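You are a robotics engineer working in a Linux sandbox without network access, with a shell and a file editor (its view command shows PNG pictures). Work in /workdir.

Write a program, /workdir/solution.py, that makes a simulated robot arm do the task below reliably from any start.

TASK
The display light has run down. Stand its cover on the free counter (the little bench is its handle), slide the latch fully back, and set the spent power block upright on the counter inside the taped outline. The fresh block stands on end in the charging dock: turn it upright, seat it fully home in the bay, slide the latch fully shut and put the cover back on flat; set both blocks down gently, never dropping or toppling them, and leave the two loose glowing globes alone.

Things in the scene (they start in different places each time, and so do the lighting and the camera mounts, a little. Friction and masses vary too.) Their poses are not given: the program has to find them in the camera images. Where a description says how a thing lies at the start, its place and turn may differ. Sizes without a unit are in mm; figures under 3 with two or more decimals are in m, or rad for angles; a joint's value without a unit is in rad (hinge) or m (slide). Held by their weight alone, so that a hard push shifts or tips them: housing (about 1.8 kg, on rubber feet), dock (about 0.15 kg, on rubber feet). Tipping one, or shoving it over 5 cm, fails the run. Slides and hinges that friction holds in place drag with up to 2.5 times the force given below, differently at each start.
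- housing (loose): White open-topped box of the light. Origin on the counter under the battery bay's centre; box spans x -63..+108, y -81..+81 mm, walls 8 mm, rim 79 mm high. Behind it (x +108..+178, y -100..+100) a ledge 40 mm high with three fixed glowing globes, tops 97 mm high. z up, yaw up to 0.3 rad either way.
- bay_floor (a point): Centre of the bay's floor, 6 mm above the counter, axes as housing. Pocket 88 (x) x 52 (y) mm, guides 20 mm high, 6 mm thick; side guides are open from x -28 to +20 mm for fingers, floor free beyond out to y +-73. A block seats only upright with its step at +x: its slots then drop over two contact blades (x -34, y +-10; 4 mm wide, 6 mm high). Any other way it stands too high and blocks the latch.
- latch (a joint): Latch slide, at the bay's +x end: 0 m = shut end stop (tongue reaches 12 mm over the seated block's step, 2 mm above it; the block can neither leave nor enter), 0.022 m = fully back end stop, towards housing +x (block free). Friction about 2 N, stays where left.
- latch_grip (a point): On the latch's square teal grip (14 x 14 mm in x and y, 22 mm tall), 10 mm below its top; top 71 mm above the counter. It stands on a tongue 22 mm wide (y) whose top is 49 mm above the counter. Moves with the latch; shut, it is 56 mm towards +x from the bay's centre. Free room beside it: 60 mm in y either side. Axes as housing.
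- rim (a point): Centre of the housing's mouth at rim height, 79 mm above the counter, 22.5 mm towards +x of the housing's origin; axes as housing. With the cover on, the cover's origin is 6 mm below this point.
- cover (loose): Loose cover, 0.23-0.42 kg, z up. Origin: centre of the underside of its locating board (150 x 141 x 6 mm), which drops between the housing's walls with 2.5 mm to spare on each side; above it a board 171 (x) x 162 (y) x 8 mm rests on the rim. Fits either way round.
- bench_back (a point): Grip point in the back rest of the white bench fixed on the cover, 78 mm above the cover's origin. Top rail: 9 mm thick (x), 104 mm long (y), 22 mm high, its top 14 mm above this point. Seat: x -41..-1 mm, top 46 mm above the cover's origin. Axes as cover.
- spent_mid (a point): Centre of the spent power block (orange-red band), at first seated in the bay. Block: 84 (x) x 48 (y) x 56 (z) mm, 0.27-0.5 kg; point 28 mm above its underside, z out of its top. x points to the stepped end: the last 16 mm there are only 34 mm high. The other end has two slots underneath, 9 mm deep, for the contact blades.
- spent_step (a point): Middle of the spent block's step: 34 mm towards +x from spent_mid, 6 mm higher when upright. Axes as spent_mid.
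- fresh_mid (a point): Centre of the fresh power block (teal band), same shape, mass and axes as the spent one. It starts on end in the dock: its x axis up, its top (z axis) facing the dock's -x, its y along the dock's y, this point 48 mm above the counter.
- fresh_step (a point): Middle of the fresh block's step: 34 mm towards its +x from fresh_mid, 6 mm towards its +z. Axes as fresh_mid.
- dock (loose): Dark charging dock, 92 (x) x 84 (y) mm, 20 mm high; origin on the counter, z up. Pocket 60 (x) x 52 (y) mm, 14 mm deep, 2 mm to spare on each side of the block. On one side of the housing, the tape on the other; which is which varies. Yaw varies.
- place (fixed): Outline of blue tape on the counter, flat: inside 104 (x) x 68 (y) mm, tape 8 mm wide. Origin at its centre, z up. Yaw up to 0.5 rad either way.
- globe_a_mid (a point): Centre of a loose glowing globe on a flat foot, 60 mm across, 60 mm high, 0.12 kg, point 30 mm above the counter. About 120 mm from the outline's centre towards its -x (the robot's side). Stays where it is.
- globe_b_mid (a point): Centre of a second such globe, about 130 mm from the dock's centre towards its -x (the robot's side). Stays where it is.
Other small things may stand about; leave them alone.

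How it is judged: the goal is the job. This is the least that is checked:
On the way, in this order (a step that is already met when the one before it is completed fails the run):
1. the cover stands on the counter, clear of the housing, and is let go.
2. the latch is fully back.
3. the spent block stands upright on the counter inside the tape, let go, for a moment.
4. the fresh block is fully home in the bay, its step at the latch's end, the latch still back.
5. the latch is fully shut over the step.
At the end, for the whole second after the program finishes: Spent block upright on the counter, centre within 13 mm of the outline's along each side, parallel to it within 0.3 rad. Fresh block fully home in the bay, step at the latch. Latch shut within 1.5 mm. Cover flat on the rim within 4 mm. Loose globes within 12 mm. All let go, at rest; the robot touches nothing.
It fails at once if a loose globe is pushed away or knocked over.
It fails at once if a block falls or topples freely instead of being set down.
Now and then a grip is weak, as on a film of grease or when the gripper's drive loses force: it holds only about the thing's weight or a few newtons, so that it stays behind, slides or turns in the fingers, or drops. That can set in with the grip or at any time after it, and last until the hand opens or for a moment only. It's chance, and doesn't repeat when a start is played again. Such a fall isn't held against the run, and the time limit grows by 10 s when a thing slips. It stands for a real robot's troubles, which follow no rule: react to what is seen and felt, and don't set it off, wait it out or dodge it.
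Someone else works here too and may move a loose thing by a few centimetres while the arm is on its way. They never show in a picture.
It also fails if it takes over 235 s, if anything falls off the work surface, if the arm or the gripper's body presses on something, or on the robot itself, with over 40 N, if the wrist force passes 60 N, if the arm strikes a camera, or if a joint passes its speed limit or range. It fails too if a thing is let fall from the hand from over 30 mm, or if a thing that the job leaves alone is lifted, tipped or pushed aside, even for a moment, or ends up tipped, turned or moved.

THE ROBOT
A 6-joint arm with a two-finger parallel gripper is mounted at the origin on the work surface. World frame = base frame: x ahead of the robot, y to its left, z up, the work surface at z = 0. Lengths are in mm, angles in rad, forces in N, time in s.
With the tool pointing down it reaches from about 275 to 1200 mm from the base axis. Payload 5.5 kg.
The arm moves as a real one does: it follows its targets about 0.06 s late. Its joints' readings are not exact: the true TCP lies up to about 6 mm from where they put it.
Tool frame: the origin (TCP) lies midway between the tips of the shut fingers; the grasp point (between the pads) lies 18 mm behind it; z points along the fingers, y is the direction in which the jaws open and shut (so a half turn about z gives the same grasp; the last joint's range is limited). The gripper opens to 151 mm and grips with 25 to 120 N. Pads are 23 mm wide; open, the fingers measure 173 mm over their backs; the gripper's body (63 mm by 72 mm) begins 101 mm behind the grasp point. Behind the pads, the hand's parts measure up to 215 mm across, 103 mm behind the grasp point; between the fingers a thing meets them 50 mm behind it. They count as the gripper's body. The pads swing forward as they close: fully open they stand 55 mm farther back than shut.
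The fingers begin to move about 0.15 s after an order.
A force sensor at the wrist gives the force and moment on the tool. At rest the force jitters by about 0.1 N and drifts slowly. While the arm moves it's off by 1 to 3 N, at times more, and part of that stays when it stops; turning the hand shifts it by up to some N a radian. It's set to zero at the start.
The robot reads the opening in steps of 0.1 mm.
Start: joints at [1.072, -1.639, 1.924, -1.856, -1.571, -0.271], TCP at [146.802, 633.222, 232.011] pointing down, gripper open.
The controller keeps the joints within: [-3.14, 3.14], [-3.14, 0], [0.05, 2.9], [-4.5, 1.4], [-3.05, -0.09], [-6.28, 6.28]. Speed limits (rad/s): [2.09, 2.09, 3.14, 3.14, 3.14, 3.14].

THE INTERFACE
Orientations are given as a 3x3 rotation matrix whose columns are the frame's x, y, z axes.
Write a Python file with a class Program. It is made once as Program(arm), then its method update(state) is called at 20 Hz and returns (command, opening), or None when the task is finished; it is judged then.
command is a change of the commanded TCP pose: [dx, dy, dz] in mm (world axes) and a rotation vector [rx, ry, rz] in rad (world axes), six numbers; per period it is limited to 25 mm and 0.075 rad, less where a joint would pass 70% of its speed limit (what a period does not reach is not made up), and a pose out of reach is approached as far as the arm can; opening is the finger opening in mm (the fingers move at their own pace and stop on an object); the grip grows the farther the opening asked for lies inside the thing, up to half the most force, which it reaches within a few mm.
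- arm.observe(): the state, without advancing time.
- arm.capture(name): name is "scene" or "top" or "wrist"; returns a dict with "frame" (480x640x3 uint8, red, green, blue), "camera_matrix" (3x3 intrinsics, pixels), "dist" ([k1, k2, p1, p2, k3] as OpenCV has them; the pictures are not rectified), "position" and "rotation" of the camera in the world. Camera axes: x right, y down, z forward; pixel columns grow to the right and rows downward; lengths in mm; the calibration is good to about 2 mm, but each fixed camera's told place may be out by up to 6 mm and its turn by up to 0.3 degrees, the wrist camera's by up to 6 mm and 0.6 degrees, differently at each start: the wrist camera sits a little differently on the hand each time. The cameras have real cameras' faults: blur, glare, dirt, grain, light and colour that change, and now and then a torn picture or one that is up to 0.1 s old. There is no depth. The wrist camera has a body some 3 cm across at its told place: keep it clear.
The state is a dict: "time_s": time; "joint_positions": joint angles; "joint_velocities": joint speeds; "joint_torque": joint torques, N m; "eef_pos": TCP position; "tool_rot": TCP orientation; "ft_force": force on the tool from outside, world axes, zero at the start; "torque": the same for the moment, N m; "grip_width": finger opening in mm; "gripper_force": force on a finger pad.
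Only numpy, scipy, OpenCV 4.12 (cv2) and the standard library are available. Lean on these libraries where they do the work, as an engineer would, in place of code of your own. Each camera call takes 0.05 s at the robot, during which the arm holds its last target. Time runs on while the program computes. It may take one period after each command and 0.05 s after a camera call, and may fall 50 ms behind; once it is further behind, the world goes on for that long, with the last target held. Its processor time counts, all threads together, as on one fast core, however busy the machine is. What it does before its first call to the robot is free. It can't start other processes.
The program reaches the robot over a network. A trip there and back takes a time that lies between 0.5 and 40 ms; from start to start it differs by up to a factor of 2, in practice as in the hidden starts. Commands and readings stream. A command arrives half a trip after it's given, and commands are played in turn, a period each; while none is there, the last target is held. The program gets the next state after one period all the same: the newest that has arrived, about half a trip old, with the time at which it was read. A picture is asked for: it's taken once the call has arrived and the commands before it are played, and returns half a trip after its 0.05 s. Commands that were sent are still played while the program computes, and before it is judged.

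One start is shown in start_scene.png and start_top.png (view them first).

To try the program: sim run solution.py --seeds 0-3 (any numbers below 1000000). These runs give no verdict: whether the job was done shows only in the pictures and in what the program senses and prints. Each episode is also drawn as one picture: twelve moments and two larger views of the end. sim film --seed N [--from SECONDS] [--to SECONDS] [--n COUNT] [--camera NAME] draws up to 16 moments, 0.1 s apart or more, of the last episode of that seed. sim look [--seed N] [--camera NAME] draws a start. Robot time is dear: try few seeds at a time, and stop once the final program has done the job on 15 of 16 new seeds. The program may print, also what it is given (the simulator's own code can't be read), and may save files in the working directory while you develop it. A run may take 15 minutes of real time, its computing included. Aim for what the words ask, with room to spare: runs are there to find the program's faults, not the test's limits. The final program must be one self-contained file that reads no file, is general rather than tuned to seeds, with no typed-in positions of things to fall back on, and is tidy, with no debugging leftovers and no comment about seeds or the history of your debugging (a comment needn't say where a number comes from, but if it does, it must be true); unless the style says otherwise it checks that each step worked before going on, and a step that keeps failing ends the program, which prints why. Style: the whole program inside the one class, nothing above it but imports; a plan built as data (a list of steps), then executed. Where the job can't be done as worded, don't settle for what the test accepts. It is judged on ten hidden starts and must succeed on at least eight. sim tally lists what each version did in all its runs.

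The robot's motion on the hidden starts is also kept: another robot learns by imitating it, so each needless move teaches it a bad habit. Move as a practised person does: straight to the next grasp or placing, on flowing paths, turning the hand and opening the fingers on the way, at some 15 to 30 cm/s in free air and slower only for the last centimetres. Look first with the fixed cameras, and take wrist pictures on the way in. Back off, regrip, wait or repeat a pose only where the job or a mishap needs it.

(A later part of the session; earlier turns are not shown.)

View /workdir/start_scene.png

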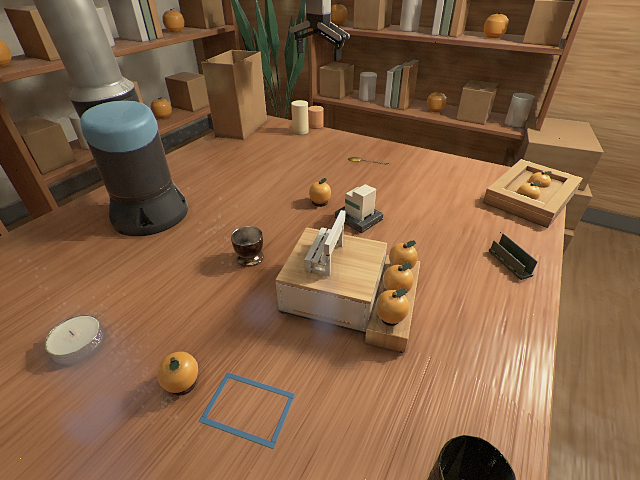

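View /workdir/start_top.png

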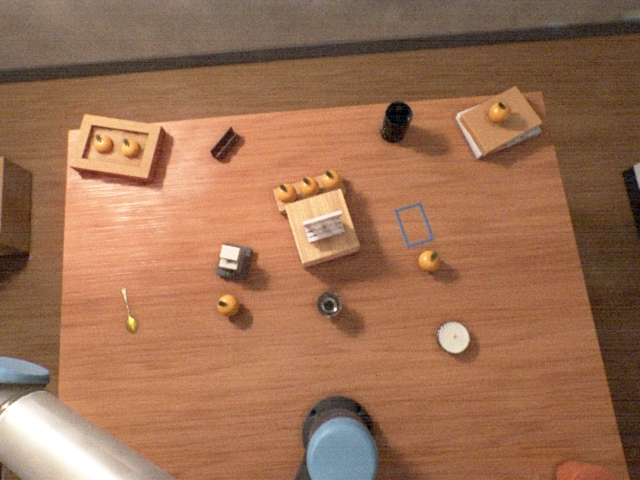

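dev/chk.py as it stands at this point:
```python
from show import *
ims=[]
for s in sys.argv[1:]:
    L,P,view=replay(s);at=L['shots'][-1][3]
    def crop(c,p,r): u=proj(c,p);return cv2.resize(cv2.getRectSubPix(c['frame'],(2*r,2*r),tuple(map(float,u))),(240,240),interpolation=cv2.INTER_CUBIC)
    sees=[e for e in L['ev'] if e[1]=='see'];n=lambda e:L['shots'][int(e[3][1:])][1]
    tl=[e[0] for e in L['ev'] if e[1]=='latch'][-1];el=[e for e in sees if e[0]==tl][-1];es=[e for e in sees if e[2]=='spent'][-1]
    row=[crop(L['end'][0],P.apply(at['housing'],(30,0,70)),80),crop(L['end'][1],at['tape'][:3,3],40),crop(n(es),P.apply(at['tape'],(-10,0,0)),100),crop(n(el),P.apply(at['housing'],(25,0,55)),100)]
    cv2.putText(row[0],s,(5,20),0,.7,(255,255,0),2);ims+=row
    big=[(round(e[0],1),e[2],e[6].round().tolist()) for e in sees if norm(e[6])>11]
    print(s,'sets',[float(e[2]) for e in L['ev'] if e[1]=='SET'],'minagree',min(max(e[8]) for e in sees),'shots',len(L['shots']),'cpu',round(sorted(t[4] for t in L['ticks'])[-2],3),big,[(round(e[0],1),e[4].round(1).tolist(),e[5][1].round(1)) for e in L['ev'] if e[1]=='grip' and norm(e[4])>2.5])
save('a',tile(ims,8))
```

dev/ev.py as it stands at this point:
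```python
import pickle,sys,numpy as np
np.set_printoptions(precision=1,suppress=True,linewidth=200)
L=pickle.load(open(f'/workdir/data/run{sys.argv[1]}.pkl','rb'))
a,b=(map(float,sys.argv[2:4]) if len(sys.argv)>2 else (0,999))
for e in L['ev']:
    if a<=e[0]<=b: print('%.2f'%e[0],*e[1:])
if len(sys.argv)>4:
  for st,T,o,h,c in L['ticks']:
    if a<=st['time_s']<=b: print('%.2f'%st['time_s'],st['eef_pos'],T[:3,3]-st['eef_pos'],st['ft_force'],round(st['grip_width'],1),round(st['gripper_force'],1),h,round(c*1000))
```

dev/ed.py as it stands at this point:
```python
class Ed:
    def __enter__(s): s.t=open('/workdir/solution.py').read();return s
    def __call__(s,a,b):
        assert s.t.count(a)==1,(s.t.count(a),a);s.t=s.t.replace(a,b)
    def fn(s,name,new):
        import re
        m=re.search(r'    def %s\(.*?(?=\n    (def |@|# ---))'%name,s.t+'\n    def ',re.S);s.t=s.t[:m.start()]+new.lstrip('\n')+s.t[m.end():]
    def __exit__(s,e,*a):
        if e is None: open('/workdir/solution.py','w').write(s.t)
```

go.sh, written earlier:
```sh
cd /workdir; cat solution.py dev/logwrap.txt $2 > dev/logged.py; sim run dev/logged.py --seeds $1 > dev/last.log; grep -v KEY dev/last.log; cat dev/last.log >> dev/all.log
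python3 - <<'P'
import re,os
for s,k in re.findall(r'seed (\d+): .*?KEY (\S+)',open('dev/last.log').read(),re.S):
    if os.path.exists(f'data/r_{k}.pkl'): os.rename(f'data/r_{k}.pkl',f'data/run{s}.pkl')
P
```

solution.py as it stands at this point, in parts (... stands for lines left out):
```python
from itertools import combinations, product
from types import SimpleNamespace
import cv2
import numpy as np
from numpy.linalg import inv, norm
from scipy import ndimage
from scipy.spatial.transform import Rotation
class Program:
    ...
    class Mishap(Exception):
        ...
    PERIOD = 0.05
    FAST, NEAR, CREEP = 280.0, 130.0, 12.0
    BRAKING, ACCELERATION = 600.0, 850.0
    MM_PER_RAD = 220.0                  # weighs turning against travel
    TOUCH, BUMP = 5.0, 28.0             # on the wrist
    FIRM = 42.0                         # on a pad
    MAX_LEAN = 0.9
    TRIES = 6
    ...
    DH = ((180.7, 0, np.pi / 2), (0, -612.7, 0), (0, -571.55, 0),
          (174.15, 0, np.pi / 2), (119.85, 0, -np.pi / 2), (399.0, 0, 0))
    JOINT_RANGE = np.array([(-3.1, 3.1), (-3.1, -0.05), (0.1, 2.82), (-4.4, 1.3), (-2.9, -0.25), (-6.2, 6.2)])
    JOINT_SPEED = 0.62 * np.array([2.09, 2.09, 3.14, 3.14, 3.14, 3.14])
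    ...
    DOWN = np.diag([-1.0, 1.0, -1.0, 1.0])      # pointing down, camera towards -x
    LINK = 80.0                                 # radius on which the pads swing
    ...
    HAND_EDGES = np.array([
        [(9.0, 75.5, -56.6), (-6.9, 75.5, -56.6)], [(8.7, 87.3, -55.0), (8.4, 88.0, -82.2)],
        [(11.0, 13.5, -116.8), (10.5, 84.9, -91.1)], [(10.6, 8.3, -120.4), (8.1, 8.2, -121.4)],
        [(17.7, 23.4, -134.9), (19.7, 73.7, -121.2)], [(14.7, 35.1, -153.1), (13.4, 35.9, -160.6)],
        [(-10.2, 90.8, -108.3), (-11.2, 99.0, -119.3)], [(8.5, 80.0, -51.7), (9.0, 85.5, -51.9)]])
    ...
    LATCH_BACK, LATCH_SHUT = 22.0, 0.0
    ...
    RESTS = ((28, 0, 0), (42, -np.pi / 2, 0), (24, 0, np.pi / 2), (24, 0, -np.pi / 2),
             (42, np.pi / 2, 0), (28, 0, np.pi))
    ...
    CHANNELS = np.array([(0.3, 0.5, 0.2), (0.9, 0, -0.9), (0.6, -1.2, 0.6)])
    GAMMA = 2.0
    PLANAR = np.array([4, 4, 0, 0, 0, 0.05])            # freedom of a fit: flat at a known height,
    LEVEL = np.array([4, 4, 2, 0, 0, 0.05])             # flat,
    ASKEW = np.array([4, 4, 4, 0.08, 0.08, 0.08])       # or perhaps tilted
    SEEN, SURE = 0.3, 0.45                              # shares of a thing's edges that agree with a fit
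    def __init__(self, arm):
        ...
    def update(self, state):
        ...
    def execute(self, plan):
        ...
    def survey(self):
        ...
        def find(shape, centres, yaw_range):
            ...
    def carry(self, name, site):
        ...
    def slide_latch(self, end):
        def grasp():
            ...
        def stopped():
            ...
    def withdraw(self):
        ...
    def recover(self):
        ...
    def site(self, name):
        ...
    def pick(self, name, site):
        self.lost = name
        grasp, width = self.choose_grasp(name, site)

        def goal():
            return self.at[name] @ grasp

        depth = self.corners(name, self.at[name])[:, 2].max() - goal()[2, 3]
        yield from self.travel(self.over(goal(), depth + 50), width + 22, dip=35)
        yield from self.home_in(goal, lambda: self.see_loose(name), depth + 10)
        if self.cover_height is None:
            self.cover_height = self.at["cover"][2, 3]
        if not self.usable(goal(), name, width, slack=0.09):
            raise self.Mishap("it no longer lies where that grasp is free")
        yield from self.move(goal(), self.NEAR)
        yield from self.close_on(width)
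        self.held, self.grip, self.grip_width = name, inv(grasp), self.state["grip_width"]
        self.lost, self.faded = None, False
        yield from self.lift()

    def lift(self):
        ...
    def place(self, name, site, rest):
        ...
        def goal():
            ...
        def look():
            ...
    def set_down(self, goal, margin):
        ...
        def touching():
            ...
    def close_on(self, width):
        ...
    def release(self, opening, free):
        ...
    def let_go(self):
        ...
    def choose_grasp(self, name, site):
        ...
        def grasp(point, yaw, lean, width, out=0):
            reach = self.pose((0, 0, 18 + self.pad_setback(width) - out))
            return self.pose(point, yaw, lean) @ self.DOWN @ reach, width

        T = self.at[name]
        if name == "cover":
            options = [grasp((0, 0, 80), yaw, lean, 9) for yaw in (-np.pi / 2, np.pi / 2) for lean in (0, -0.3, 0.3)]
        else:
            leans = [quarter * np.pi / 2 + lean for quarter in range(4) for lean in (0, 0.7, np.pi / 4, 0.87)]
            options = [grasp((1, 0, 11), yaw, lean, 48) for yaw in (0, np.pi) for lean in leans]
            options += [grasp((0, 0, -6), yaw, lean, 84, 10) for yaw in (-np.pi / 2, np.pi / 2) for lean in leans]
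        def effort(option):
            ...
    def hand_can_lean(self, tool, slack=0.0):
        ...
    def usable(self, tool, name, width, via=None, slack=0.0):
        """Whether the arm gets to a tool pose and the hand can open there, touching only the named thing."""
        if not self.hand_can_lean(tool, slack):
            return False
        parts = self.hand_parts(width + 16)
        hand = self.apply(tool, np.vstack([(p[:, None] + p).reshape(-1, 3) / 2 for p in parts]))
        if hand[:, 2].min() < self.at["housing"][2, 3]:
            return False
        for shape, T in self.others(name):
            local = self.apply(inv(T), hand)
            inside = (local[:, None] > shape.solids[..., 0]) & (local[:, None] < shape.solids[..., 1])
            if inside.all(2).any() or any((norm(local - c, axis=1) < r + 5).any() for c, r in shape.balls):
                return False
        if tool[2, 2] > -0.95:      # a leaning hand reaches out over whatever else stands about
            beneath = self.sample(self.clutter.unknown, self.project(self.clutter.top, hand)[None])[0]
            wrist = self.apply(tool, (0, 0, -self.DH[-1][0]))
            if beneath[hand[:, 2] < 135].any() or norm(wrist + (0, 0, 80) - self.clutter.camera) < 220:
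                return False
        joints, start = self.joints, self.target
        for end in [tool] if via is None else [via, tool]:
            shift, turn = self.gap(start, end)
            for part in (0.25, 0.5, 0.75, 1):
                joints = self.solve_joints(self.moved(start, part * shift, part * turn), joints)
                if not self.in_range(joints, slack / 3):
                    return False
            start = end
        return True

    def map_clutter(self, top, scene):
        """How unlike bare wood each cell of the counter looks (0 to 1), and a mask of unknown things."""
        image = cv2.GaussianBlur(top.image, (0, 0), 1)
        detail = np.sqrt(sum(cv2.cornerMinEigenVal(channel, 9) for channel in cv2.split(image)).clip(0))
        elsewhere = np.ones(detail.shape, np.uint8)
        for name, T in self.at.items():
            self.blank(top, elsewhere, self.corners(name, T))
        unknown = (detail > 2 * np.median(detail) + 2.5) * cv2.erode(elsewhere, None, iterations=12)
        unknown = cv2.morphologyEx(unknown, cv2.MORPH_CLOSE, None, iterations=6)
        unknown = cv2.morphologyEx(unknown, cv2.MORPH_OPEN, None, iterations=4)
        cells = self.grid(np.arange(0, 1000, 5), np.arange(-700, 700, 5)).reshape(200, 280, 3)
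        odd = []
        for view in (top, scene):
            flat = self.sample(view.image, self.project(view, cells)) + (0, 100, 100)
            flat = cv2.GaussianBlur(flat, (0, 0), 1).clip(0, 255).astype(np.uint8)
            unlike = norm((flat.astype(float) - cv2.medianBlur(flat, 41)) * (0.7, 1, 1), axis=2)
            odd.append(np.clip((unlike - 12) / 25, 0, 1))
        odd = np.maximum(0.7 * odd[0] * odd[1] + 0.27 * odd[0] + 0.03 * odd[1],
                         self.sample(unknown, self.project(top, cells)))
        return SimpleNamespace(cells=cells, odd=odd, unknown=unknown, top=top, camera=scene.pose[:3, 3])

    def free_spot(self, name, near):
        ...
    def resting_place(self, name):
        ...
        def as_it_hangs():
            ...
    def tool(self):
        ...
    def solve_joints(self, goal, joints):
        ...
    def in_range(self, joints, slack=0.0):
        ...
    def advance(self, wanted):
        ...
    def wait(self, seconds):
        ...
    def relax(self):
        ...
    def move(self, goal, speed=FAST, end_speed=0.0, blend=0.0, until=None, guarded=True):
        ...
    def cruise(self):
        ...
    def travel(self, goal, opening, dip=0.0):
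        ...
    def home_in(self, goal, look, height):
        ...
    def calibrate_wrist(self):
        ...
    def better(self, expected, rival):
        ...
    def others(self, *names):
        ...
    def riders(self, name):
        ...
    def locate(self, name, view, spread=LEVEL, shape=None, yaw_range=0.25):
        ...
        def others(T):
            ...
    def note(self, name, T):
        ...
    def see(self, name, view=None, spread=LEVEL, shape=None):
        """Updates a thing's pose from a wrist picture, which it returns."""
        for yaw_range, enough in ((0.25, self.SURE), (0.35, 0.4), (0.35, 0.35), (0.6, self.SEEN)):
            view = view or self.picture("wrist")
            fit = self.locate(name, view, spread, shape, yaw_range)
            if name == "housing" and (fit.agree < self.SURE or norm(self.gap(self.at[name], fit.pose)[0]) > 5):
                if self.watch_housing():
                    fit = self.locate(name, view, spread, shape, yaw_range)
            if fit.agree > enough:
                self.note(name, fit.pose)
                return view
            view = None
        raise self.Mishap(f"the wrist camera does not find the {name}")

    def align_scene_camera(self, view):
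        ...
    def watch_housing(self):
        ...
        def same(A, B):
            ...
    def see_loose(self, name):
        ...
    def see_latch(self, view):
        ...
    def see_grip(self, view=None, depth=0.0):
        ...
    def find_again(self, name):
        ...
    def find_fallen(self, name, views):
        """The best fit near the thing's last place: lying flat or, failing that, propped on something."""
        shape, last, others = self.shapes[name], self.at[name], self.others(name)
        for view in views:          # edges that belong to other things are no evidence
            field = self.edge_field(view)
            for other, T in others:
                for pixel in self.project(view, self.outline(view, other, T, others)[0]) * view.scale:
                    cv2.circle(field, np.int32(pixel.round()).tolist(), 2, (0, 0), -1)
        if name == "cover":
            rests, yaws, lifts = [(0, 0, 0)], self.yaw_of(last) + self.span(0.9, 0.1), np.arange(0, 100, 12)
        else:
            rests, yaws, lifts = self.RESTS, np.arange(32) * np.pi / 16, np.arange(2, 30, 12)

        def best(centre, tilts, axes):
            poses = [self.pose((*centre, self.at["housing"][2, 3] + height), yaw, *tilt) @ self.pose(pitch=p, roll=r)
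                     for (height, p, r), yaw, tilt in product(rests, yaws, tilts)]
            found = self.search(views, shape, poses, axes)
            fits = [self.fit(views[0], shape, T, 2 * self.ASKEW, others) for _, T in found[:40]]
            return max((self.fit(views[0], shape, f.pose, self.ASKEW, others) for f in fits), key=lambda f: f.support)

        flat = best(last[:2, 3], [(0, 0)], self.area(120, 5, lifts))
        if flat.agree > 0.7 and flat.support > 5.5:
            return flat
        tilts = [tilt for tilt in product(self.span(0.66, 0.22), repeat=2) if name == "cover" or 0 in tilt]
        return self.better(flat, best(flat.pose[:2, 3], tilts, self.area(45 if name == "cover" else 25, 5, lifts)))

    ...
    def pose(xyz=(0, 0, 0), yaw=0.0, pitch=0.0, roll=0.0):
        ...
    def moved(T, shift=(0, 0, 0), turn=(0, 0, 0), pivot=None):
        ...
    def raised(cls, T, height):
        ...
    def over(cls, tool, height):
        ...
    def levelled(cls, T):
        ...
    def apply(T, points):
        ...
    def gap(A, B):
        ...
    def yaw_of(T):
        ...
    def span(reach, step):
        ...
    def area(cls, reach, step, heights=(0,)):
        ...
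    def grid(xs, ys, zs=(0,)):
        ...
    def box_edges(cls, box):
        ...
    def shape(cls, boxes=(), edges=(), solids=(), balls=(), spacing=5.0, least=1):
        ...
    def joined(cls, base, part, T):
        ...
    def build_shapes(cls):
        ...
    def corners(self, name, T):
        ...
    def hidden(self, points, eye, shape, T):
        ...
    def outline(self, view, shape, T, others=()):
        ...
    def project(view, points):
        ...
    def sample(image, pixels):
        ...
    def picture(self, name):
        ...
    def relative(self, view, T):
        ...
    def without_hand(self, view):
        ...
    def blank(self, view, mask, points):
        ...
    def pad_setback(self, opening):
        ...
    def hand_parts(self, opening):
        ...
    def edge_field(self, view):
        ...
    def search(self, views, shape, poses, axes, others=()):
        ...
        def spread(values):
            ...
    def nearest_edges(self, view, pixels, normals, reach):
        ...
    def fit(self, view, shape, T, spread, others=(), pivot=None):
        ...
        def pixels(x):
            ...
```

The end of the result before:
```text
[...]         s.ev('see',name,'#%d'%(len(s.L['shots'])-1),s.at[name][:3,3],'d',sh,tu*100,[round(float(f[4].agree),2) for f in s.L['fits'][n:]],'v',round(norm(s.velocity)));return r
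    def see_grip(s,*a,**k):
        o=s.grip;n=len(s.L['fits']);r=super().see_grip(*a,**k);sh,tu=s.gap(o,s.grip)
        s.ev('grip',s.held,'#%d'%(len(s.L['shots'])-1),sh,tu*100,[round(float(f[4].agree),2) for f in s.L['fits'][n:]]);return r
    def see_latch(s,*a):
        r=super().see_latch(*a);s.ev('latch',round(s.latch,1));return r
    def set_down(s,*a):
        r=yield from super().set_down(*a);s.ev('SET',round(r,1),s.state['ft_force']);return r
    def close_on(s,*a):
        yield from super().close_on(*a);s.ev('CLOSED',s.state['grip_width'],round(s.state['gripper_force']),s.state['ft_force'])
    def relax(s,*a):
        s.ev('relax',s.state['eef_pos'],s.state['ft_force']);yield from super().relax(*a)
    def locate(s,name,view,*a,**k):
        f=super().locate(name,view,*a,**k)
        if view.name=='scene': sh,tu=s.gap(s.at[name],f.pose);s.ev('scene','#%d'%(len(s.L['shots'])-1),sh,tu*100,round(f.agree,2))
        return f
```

```bash
cd /workdir/dev && sh go.sh 9,12 dev/inj1.txt; python3 chk.py 9 12; sim tally | tail -2
```

View /workdir/pics/a.png

```text
seed 9: ran (43.86 s, 0.67 s of it while the program computed)
  peaks (forces smoothed over 0.04 s; joint_speed as a share of its limit): {'wrist_N': 24.92, 'joint_speed': 0.62}
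  printed:
    25.1 s, seat the fresh block in the bay: the wrist camera does not find the housing
    Done after 42.4 s.
seed 12: ran (41.04 s, 0.62 s of it while the program computed)
  peaks (forces smoothed over 0.04 s; joint_speed as a share of its limit): {'wrist_N': 27.31, 'joint_speed': 0.58}
  printed:
    Done after 39.6 s.
seed 9 drawn, picture: /workdir/pics/film_45_9.png
seed 12 drawn, picture: /workdir/pics/film_45_12.png
2 run
9 sets [1.1, 0.3, -0.8, -2.1] minagree 0.62 shots 62 cpu 0.65 [(3.6, 'housing', [43.0, -12.0, 4.0]), (10.5, 'housing', [-26.0, 27.0, -1.0]), (21.2, 'dock', [41.0, -0.0, -0.0]), (35.0, 'cover', [27.0, -24.0, -1.0])] [(39.4, [-0.0, 0.0, 3.0], np.float64(1.2)), (39.7, [2.2, 0.0, 5.5], np.float64(1.9))]
12 sets [0.6, -0.0, -0.9, -0.7] minagree 0.6 shots 51 cpu 0.285 [(3.3, 'housing', [37.0, -7.0, 3.0]), (10.1, 'housing', [-28.0, 25.0, -1.0]), (19.9, 'dock', [-18.0, -35.0, 0.0]), (23.9, 'housing', [39.0, 2.0, -0.0]), (32.6, 'cover', [22.0, 30.0, -1.0])] []
version 19, dev/logged.py: 2 runs, on seeds 9,12; peak wrist force 27 N, highest fall 0 mm, largest shift of a thing to be left alone 0 mm
The program as it stands hasn't run.
```

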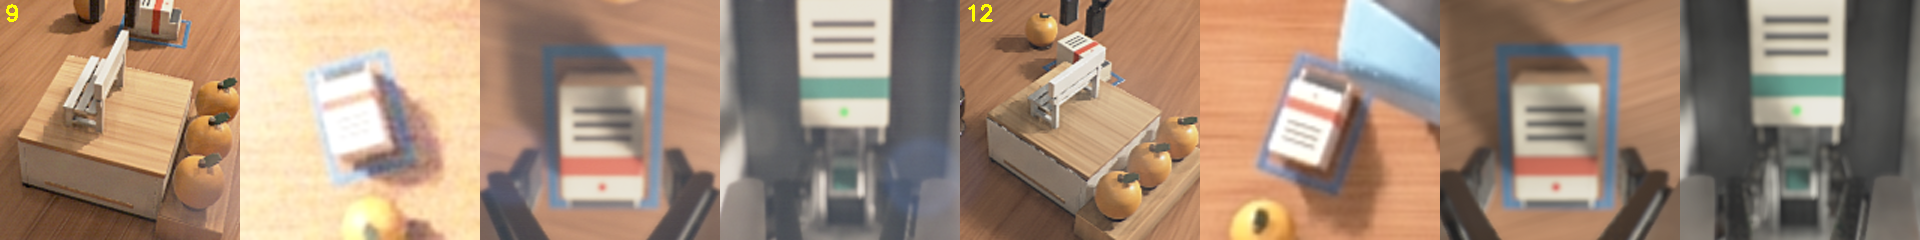

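```bash
cd /workdir/dev && python3 ev.py 9 23 28 | cut -c1-220; python3 ev.py 9 36 43 | cut -c1-200; echo; python3 ev.py 13 | tail -12 | cut -c1-220; cat show.py
```

```text
23.13 CLOSED 46.782 61 [-2.1  0.5  5.2]
23.38 grip fresh #25 [0.4 0.  0. ] [0. 0. 0.] [0.62, 0.63, 0.65, 0.68, 0.62]
23.38 SHOVE housing [-30.4  22.8   0. ] 0.05
25.15 grip fresh #26 [-0.7  0.2  0.8] [ 0. -0.  0.] [0.77, 0.7, 0.73, 0.71, 0.77]
25.15 scene #27 [ 30.4 -22.4   0. ] [ 0.   0.  -4.9] 0.8
25.15 scene #28 [ 30.4 -22.4   0. ] [ 0.   0.  -4.9] 0.8
25.15 scene #30 [-0. -0.  0.] [0. 0. 0.] 0.8
25.15 scene #32 [-0. -0.  0.] [0. 0. 0.] 0.79
25.15 scene #34 [-0. -0.  0.] [0. 0. 0.] 0.8
26.36 scene #35 [0. 0. 0.] [ 0.  0. -0.] 0.8
26.68 grip fresh #36 [-0.1  0.1  0.2] [ 0. -0.  0.] [0.79, 0.75, 0.69, 0.76, 0.78]
26.68 scene #37 [ 0. -0.  0.] [ 0.  0. -0.] 0.8
26.68 see housing #38 [546.6 -27.3   3.9] d [ 0.7  0.1 -0.1] [0.  0.  0.1] [0.0, 0.08, 0.06, 0.12, 0.1, 0.07, 0.12, 0.13, 0.11, 0.11, 0.8, 0.8, 0.79, 0.8, 0.15, 0.14] v 141
27.35 grip fresh #39 [ 0.2  0.  -0.4] [-0.  0. -0.] [0.78, 0.78, 0.77, 0.66, 0.79]
27.35 see housing #39 [546.1 -27.4   2.9] d [-0.5 -0.1 -1. ] [ 0.   0.  -0.3] [0.86, 0.86, 0.86] v 65
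36.71 CLOSED 5.989 61 [-1.6  0.2  5.3]
36.96 grip cover #48 [ 0.1 -0.   0. ] [ 0.  0. -0.] [0.7, 0.79, 0.74, 0.41, 0.72]
36.96 SHOVE housing [16.3 34.3  0. ] -0.11
38.72 grip cover #49 [-0.2 -0.   0. ] [ 0.  0. -0.] [0.65, 0.75, 0.81, 0.75, 0.79]
38.72 scene #50 [-16.4 -34.7   0. ] [ 0.   0.  10.8] 0.78
38.72 scene #51 [-16.4 -34.7   0. ] [ 0.   0.  10.8] 0.79
39.36 grip cover #52 [-0.  0.  3.] [ 0.   1.2 -0. ] [0.8, 0.89, 0.9, 0.89, 0.9]
39.36 scene #53 [-0.  -0.1  0. ] [0.  0.  0.1] 0.79
39.68 grip cover #54 [2.2 0.  5.5] [ 0.   1.9 -0. ] [0.51, 0.82, 0.81, 0.67, 0.81]
39.68 scene #55 [-0.1  0.1  0. ] [0.  0.  0.1] 0.79
39.90 grip cover #56 [-0.  0.  0.] [ 0. -0.  0.] [0.8, 0.82, 0.74, 0.78, 0.82]
39.90 scene #57 [-0.   0.1  0. ] [0.  0.  0.1] 0.78
41.37 relax [567.6 -24.2 146.5] [-3.6  3.5  5.8]
41.42 SET -2.1 [-6.4  4.4 11.5]
41.92 see cover #58 [568.1 -24.1  76.7] d [ 0.3 -0.1 -1.2] [ 0.2 -0.8 -0.1] [0.91, 0.91, 0.91] v 130

45.33 see fresh #40 [ 482.2 -265.7   51.6] d [ 0. -0.  0.] [0.  0.  0.3] [0.64, 0.64, 0.63] v 83
46.50 CLOSED 46.782 60 [-2.2  1.2  6.8]
46.75 grip fresh #41 [0.2 0.1 0. ] [ 0. -0.  0.] [0.57, 0.65, 0.4, 0.64, 0.63]
50.17 relax [509.5  83.1  53.7] [ 0.2 -0.9  8.5]
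50.22 SET -1.0 [ 0.6 -0.2 13.1]
51.17 TRUE [525.   84.8  57.9] [0. 0. 1.] [ 1.  -0.1  0. ]
51.97 scene #42 [0.4 1.8 0. ] [0.  0.  0.2] 0.83
53.44 FOUND #45 [529.7  63.8  44.8] [0.1 0.1 1. ] [ 1.  -0.  -0.1] 0.7230472872424316 6.899467577744679
55.84 scene #46 [0.4 1.7 0. ] [0.  0.  0.2] 0.81
56.51 scene #48 [0.4 1.7 0. ] [0.  0.  0.2] 0.82
57.18 scene #50 [0.4 1.7 0. ] [0.  0.  0.2] 0.84
57.86 scene #52 [0.4 1.7 0. ] [0.  0.  0.2] 0.85
from off import *
def replay(seed):
    L=pickle.load(open(f'/workdir/data/run{seed}.pkl','rb'))
    P=Program(SimpleNamespace(observe=lambda:L['ticks'][0][0]));P.mount,P.told_mount=L['mount']
    def view(i):
        n,c,P.state,at,P.held,P.grip=L['shots'][i];P.at=dict(at);P.arm.capture=lambda _:c
        v=P.picture(n);v.rgb=cv2.undistort(c['frame'],v.K,np.array(c['dist']));return v
    return L,P,view
if __name__=='__main__':
    ims=[]
    for a in sys.argv[1:]:
      seed,ids=a.split(':');L,P,view=replay(seed)
      for i in map(int,ids.split(',')):
        v=view(i);im=cv2.resize(v.rgb,None,fx=2,fy=2,interpolation=cv2.INTER_CUBIC);best={}
        for f in L['fits']:
            if f[0]==i and (f[1] not in best or f[4].support>best[f[1]][4].support): best[f[1]]=f
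        for f in best.values():
            v.pose=f[2]
            for p in P.project(v,P.outline(v,P.shapes[f[1]],f[4].pose)[0]): cv2.circle(im,tuple(np.round(p*2+.5).astype(int).tolist()),1,(0,255,0),-1)
        im=im[100:760,290:950].copy();cv2.putText(im,f'{seed}:{i}',(5,20),0,.7,(255,255,0),2);ims.append(im)
    save('a',tile(ims,3))
```

```bash
cd /workdir/dev && cat > /tmp/t.py <<'E'
import sys; sys.path.insert(0,'/workdir/dev')
from show import *
L,P,view=replay(13);view(46)
P.target=L['ticks'][-1][1];P.joints=np.array(L['ticks'][-1][0]['joint_positions'])
at=dict(P.at);P.clutter=P.map_clutter(view(2),view(3));P.at=at
np.set_printoptions(precision=2,suppress=True)
T=at['fresh'];print(inv(at['housing'])@T)
G=P.pose((1,0,11))@P.DOWN@P.pose((0,0,18+P.pad_setback(48)))
tool=T@G;print(P.hand_can_lean(tool),P.usable(tool,'fresh',48))
hand=P.apply(tool,np.vstack([(p[:,None]+p).reshape(-1,3)/2 for p in P.hand_parts(64)]))
for n,T in at.items():
    s=P.shapes[n];l=P.apply(inv(T),hand);ins=((l[:,None]>s.solids[...,0])&(l[:,None]<s.solids[...,1])).all(2)
    print(n,l[ins.any(1)][:6])
E
python3 /tmp/t.py
```

```text
[[  0.99  -0.16  -0.04   3.83]
 [  0.15   0.98  -0.14 -12.05]
 [  0.06   0.13   0.99  39.51]
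 [  0.     0.     0.     1.  ]]
True False
housing [[-10.11 -75.35  78.42]
 [-10.11 -75.35  78.42]]
dock []
tape []
fresh []
globe_a []
globe_b []
cover []
spent []
```

```bash
cd /workdir/dev && python3 - <<'E'
from ed import Ed
with Ed() as e:
    e('''            options += [grasp((0, 0, -6), yaw''','''            options += [grasp((1, 0, 11), yaw, 0, 48, 10) for yaw in (0, np.pi)]    # shallow, for beside a wall
            options += [grasp((0, 0, -6), yaw''')
    e('''            if name == "housing" and (fit.agree < self.SURE or norm(self.gap(self.at[name], fit.pose)[0]) > 5):
                if self.watch_housing():
                    fit = self.locate(name, view, spread, shape, yaw_range)
            if fit.agree > enough:
                self.note(name, fit.pose)
                return view
''','''            doubtful = fit.agree < self.SURE or norm(self.gap(self.at[name], fit.pose)[0]) > 5
            followed = name == "housing" and doubtful and self.watch_housing()
            if followed:
                fit = self.locate(name, view, spread, shape, yaw_range)
            if fit.agree > enough:
                self.note(name, fit.pose)
            if followed or fit.agree > enough:
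                return view
''')
s=open('inj2.txt').read()
a=s.index("            if name=='cover':");b=s.index("            yield from s.pick(name,site);yield from s.dump(name,s.site('bay')")
s=s[:a]+"            if name=='spent': "+s[b:].lstrip()
open('inj3.txt','w').write(s)
E
sh go.sh 13 dev/inj3.txt; python3 ev.py 13 12 28 | cut -c1-170;  sim tally | tail -2
```

```text
seed 13: ran (42.09 s, 0.38 s of it while the program computed)
  peaks (forces smoothed over 0.04 s; joint_speed as a share of its limit): {'wrist_N': 26.95, 'joint_speed': 0.62}
  printed:
    14.5 s, set the spent block inside the tape: it slid in the fingers and was put back
    Done after 40.6 s.
seed 13 drawn, picture: /workdir/pics/film_46_13.png
1 run
12.25 see housing #14 [527.4  76.4   3.9] d [-0.6 -0.1 -0.2] [ 0.   0.  -0.1] [0.88, 0.88, 0.91] v 159
12.25 see spent #14 [527.7  76.4  37.9] d [ 0.3 -0.   0. ] [ 0.   0.  -0.5] [0.81, 0.81, 0.82] v 159
12.46 see housing #15 [527.7  76.3   3.9] d [ 0.3 -0.1  0. ] [ 0.   0.  -0.2] [0.64, 0.64, 0.63] v 73
12.46 see spent #15 [527.8  76.2  37.9] d [-0.1 -0.1  0. ] [ 0.   0.  -0.7] [0.81, 0.81, 0.82] v 73
13.47 CLOSED 46.782 60 [-4.2 -0.7 10.2]
13.72 grip spent #16 [ 1.  -0.  20.7] [-0.   4.6  0. ] [0.28, 0.71, 0.66, 0.72, 0.35]
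14.03 grip spent #17 [-3.1 -0.  13.8] [ -0.  -10.8  -0. ] [0.36, 0.66, 0.77, 0.8, 0.4]
15.30 scene #18 [0.2 0.3 0. ] [0.  0.  0.4] 0.82
15.30 see housing #20 [527.8  76.3   4. ] d [0.1 0.  0.1] [0.  0.  0.1] [0.74, 0.74, 0.74] v 114
15.30 see spent #20 [528.   76.5  38. ] d [-1.1  1.1  0. ] [0.  0.  0.4] [0.83, 0.91, 0.87] v 114
15.83 see housing #21 [527.8  76.4   4. ] d [ 0.1  0.1 -0. ] [ 0.  0. -0.] [0.77, 0.77, 0.77] v 73
15.83 see spent #21 [528.   76.9  38. ] d [-0.   0.3  0. ] [0.  0.  0.3] [0.86, 0.86, 0.86] v 73
16.85 CLOSED 46.782 60 [-6.3 -3.4 12.5]
17.10 grip spent #22 [0.6 0.2 0. ] [0. 0. 0.] [0.73, 0.82, 0.82, 0.7, 0.81]
18.46 grip spent #23 [-0.2 -0.   0. ] [ 0.  0. -0.] [0.82, 0.88, 0.73, 0.76, 0.88]
19.17 grip spent #24 [0.  0.2 0. ] [0. 0. 0.] [0.85, 0.85, 0.72, 0.73, 0.85]
19.88 relax [432.6 285.3  21.3] [-3.9 -1.7 14.5]
19.93 SET -0.1 [-2.8 -1.4 14.5]
20.57 see spent #25 [432.1 285.   32.1] d [ 0.4 -0.9  0.1] [-1.2 -3.3 -0.6] [0.91, 0.91, 0.93] v 130
22.93 see dock #26 [ 482.1 -266.2    3.8] d [ 3.1 -2.2 -0.2] [ 0.  0. -1.] [0.68, 0.65, 0.67] v 138
22.93 see fresh #26 [ 482.  -265.5   51.8] d [-0.   0.8  0. ] [0.  0.  1.5] [0.61, 0.62, 0.63] v 138
23.35 see dock #27 [ 482.1 -266.3    3.6] d [ 0.1 -0.1 -0.2] [ 0.   0.  -0.4] [0.64, 0.64, 0.64] v 81
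23.35 see fresh #27 [ 482.2 -265.7   51.6] d [ 0.1 -0.1  0. ] [0.  0.  0.4] [0.62, 0.62, 0.63] v 81
24.52 CLOSED 46.782 60 [-2.7  1.1  6.8]
24.77 grip fresh #28 [0.2 0.1 0. ] [ 0. -0.  0.] [0.57, 0.64, 0.37, 0.64, 0.63]
26.58 grip fresh #29 [-0.4  0.1 -0.1] [0. 0. 0.] [0.96, 0.94, 0.94, 0.61, 0.96]
26.58 see housing #29 [527.9  76.2   3.2] d [ 0.1 -0.2 -0.8] [0.  0.  0.3] [0.91, 0.91, 0.91] v 197
27.15 grip fresh #30 [ 0.   0.1 -0.1] [0. 0. 0.] [0.93, 0.94, 0.92, 0.58, 0.94]
27.15 see housing #30 [527.6  76.3   2.9] d [-0.3  0.1 -0.3] [ 0.   0.  -0.1] [0.77, 0.77, 0.77] v 78
version 20, dev/logged.py: 1 runs, on seeds 13; peak wrist force 27 N, highest fall 0 mm, largest shift of a thing to be left alone 0 mm
The program as it stands hasn't run.
```

```bash
cd /workdir/dev && sh go.sh 13 dev/inj3.txt; python3 ev.py 13 13 30 | cut -c1-170;  sim tally | tail -2
```

```text
seed 13: stopped at 25.00 s: the force at the wrist passed 60 N (25.0 s, 4.54 s of it while the program computed)
  peaks (forces smoothed over 0.04 s; joint_speed as a share of its limit): {'wrist_N': 64.14, 'joint_speed': 0.51}
  printed:
    17.0 s, set the spent block inside the tape: staged drop
seed 13 drawn, picture: /workdir/pics/film_47_13.png
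1 run
13.50 CLOSED 46.782 60 [-4.2 -0.6 10.2]
13.75 grip spent #16 [0.1 0.1 0. ] [ 0.  0. -0.] [0.68, 0.84, 0.84, 0.69, 0.84]
15.92 relax [525.8  84.9  47.3] [-9.1  0.6 17.4]
15.97 SET 0.1 [-12.7   1.1  24. ]
16.97 TRUE [524.9  84.8  57.9] [0. 0. 1.] [ 1.  -0.1  0. ]
17.77 scene #17 [0.2 0.2 0. ] [0.  0.  0.4] 0.85
18.64 FOUND #20 [496.7  68.   55.2] [ 0.1 -0.7  0.7] [-1.  -0.   0.1] 0.6240257145461461 6.863455786136375
24.29 see housing #21 [527.1  75.7   5.1] d [-0.6 -0.6  1.2] [0.  0.  0.3] [0.72, 0.72, 0.72] v 158
24.29 see spent #21 [496.5  66.9  51. ] d [ 0.3 -0.4  0. ] [-0.   0.  -0.7] [0.61, 0.62, 0.6] v 158
24.51 see housing #22 [527.1  75.4   5.2] d [-0.  -0.3  0.1] [ 0.   0.  -0.1] [0.66, 0.66, 0.66] v 76
24.51 see spent #22 [496.3  66.5  51.1] d [-0.1 -0.2 -0. ] [0.  0.  0.7] [0.63, 0.62, 0.66] v 76
24.97 relax [498.3  69.7  63.4] [-9.7  2.7 61.7]
version 20, dev/logged.py: 2 runs, on seeds 13; peak wrist force 64 N, highest fall 0 mm, largest shift of a thing to be left alone 0 mm
The program as it stands hasn't run.
```

```bash
cd /workdir/dev && python3 show.py 13:19,20,22; python3 ev.py 13 24.4 26 t | cut -c1-170
```

View /workdir/pics/a.png

```text
24.51 see housing #22 [527.1  75.4   5.2] d [-0.  -0.3  0.1] [ 0.   0.  -0.1] [0.66, 0.66, 0.66] v 76
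24.51 see spent #22 [496.3  66.5  51.1] d [-0.1 -0.2 -0. ] [0.  0.  0.7] [0.63, 0.62, 0.66] v 76
24.97 relax [498.3  69.7  63.4] [-9.7  2.7 61.7]
24.41 [504.7  70.7 106.2] [-3.1 -0.2 -3.4] [1.  0.1 1.3] 106.0 0.0 None 1
24.46 [503.8  70.6 105. ] [-3.1 -0.2 -3.4] [0.8 0.5 0.4] 106.0 0.0 None 0
24.51 [502.2  70.5 103.4] [-2.1 -0.2 -4.9] [ 0.5 -0.7  0. ] 106.0 0.0 None 54
24.62 [500.5  70.4 101.3] [-0.9 -0.2 -8.2] [0.4 0.1 0.8] 106.0 0.0 None 0
24.67 [500.6  70.3  99.3] [ -1.5  -0.1 -12.7] [1.  0.2 1.8] 106.0 0.0 None 0
24.72 [500.2  70.2  94.8] [ -1.6  -0.1 -14.6] [ 0.8 -0.7  1. ] 106.0 0.0 None 0
24.77 [499.6  70.2  88.8] [ -1.5  -0.1 -15.1] [0.3 0.  0.3] 106.0 0.0 None 3
24.82 [498.9  70.1  82.2] [ -1.4  -0.1 -15.1] [ 0.1 -0.4  0.7] 106.0 0.0 None 2
24.87 [498.3  70.   75.7] [ -1.3  -0.1 -15. ] [0.  0.2 1.2] 106.0 0.0 None 0
24.92 [497.7  70.   69.1] [ -1.2  -0.2 -14.9] [1.  1.4 0.8] 106.0 0.0 None 0
24.97 [498.3  69.7  63.4] [0. 0. 0.] [-9.7  2.7 61.7] 106.1 30.7 None 0
```

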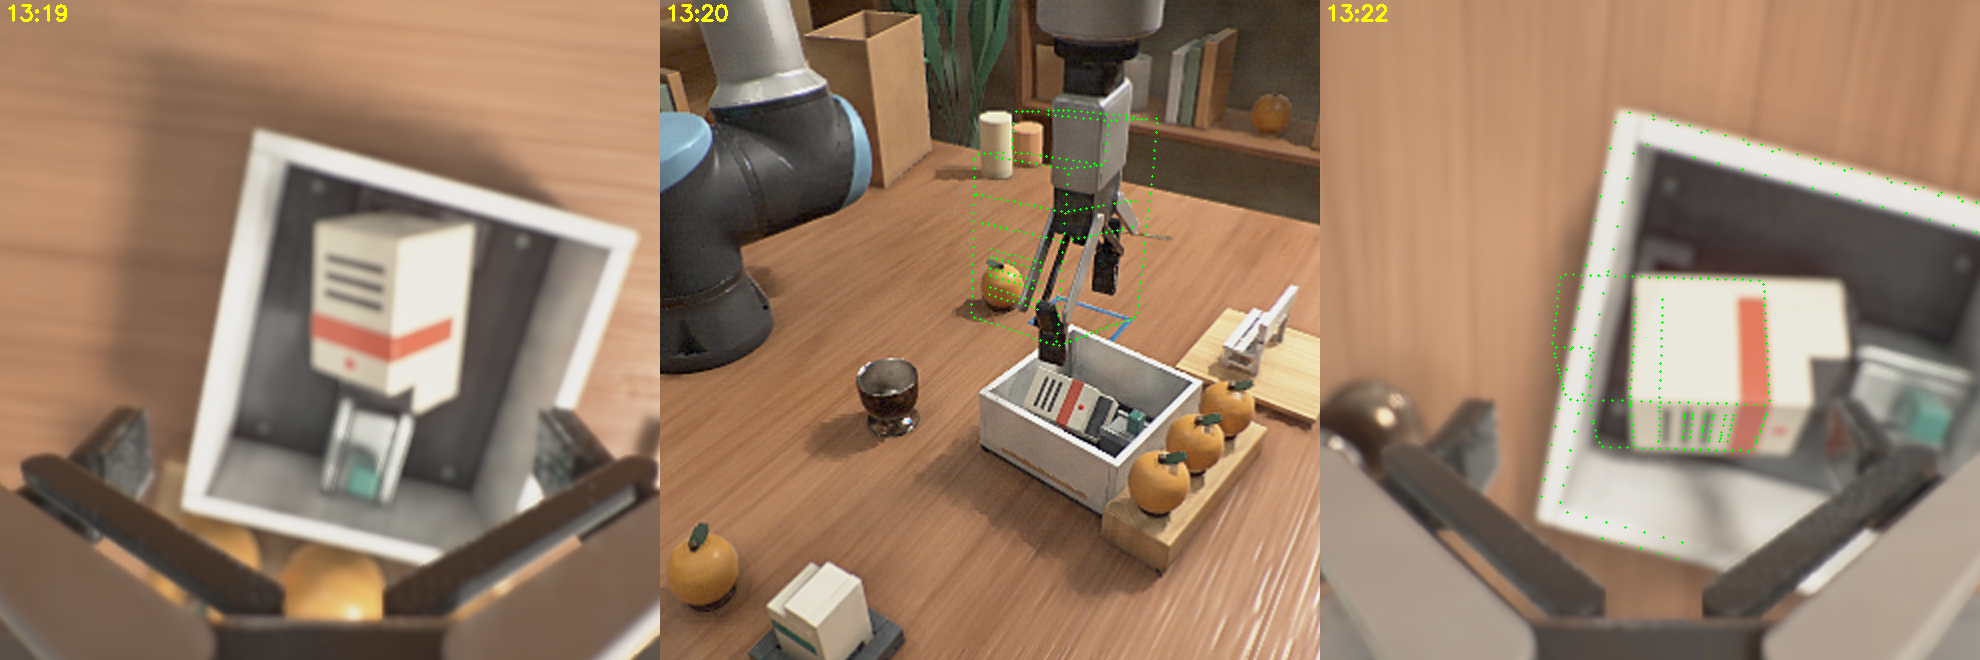

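```bash
cd /workdir/dev && python3 - <<'E'
from ed import Ed
with Ed() as e:
    e('''        if hand[:, 2].min() < self.at["housing"][2, 3]:
            return False
        for shape, T in self.others(name):
            local = self.apply(inv(T), hand)
            inside = (local[:, None] > shape.solids[..., 0]) & (local[:, None] < shape.solids[..., 1])
            if inside.all(2).any() or any((norm(local - c, axis=1) < r + 5).any() for c, r in shape.balls):
                return False
''','''        if hand[:, 2].min() < self.at["housing"][2, 3] or self.enters(hand, self.others(name)):
            return False
''')
    e('''    def map_clutter(self''','''    def enters(self, points, things, depth=0.0):
        """Whether any of the points lies deeper than depth inside one of the things, or close to a globe."""
        for shape, T in things:
            local = self.apply(inv(T), points)[:, None]
            inside = (local > shape.solids[..., 0] + depth) & (local < shape.solids[..., 1] - depth)
            if inside.all(2).any() or any((norm(local - c, axis=2) < r + 5 - depth).any() for c, r in shape.balls):
                return True
        return False

    def map_clutter(self''')
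    e('''            return max((self.fit(views[0], shape, f.pose, self.ASKEW, others) for f in fits), key=lambda f: f.support)
''','''            fits = [self.fit(views[0], shape, f.pose, self.ASKEW, others) for f in fits]
            for fit in fits:        # it cannot lie inside something else
                fit.support -= 5 * self.enters(self.apply(fit.pose, core), others, 1.0)
            return max(fits, key=lambda f: f.support)
''')
    e('''        for view in views:          # edges that''','''        core = (3 * shape.points + shape.points.mean(0)) / 4
        for view in views:          # edges that''')
    e('''        yield from self.move(goal(), self.NEAR)
        yield from self.close_on(width)''','''        level = np.abs(self.at[name][2, :3]).max() > 0.99       # a tilted thing's pose is less sure
        yield from self.move(goal(), self.NEAR if level else 2 * self.CREEP)
        yield from self.close_on(width)''')
    e('''    def enters(self, points, things, depth=0.0):
        """Whether any of the points lies deeper than depth inside one of the things, or close to a globe."""''','''    def enters(self, points, things):
        """Whether any of the points lies inside one of the things, or close to a globe."""''')
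    e(''' + depth) & (local < shape.solids[..., 1] - depth)''',''') & (local < shape.solids[..., 1])''')
    e('r + 5 - depth','r + 5')
    e('others, 1.0)','others)')
E
cat > /tmp/t.py <<'E'
import sys; sys.path.insert(0,'/workdir/dev')
from show import *
L,P,view=replay(13);vs=[view(19),view(20)]
np.set_printoptions(precision=2,suppress=True)
f=P.find_fallen('spent',vs);print(f.agree,f.support,'\n',inv(P.at['housing'])@f.pose)
E
python3 /tmp/t.py
```

```text
0.8512890367797589 10.256510007722778 
 [[ 0.98 -0.11  0.18  2.38]
 [ 0.2   0.73 -0.66 -5.59]
 [-0.05  0.68  0.73 45.02]
 [ 0.    0.    0.    1.  ]]
```

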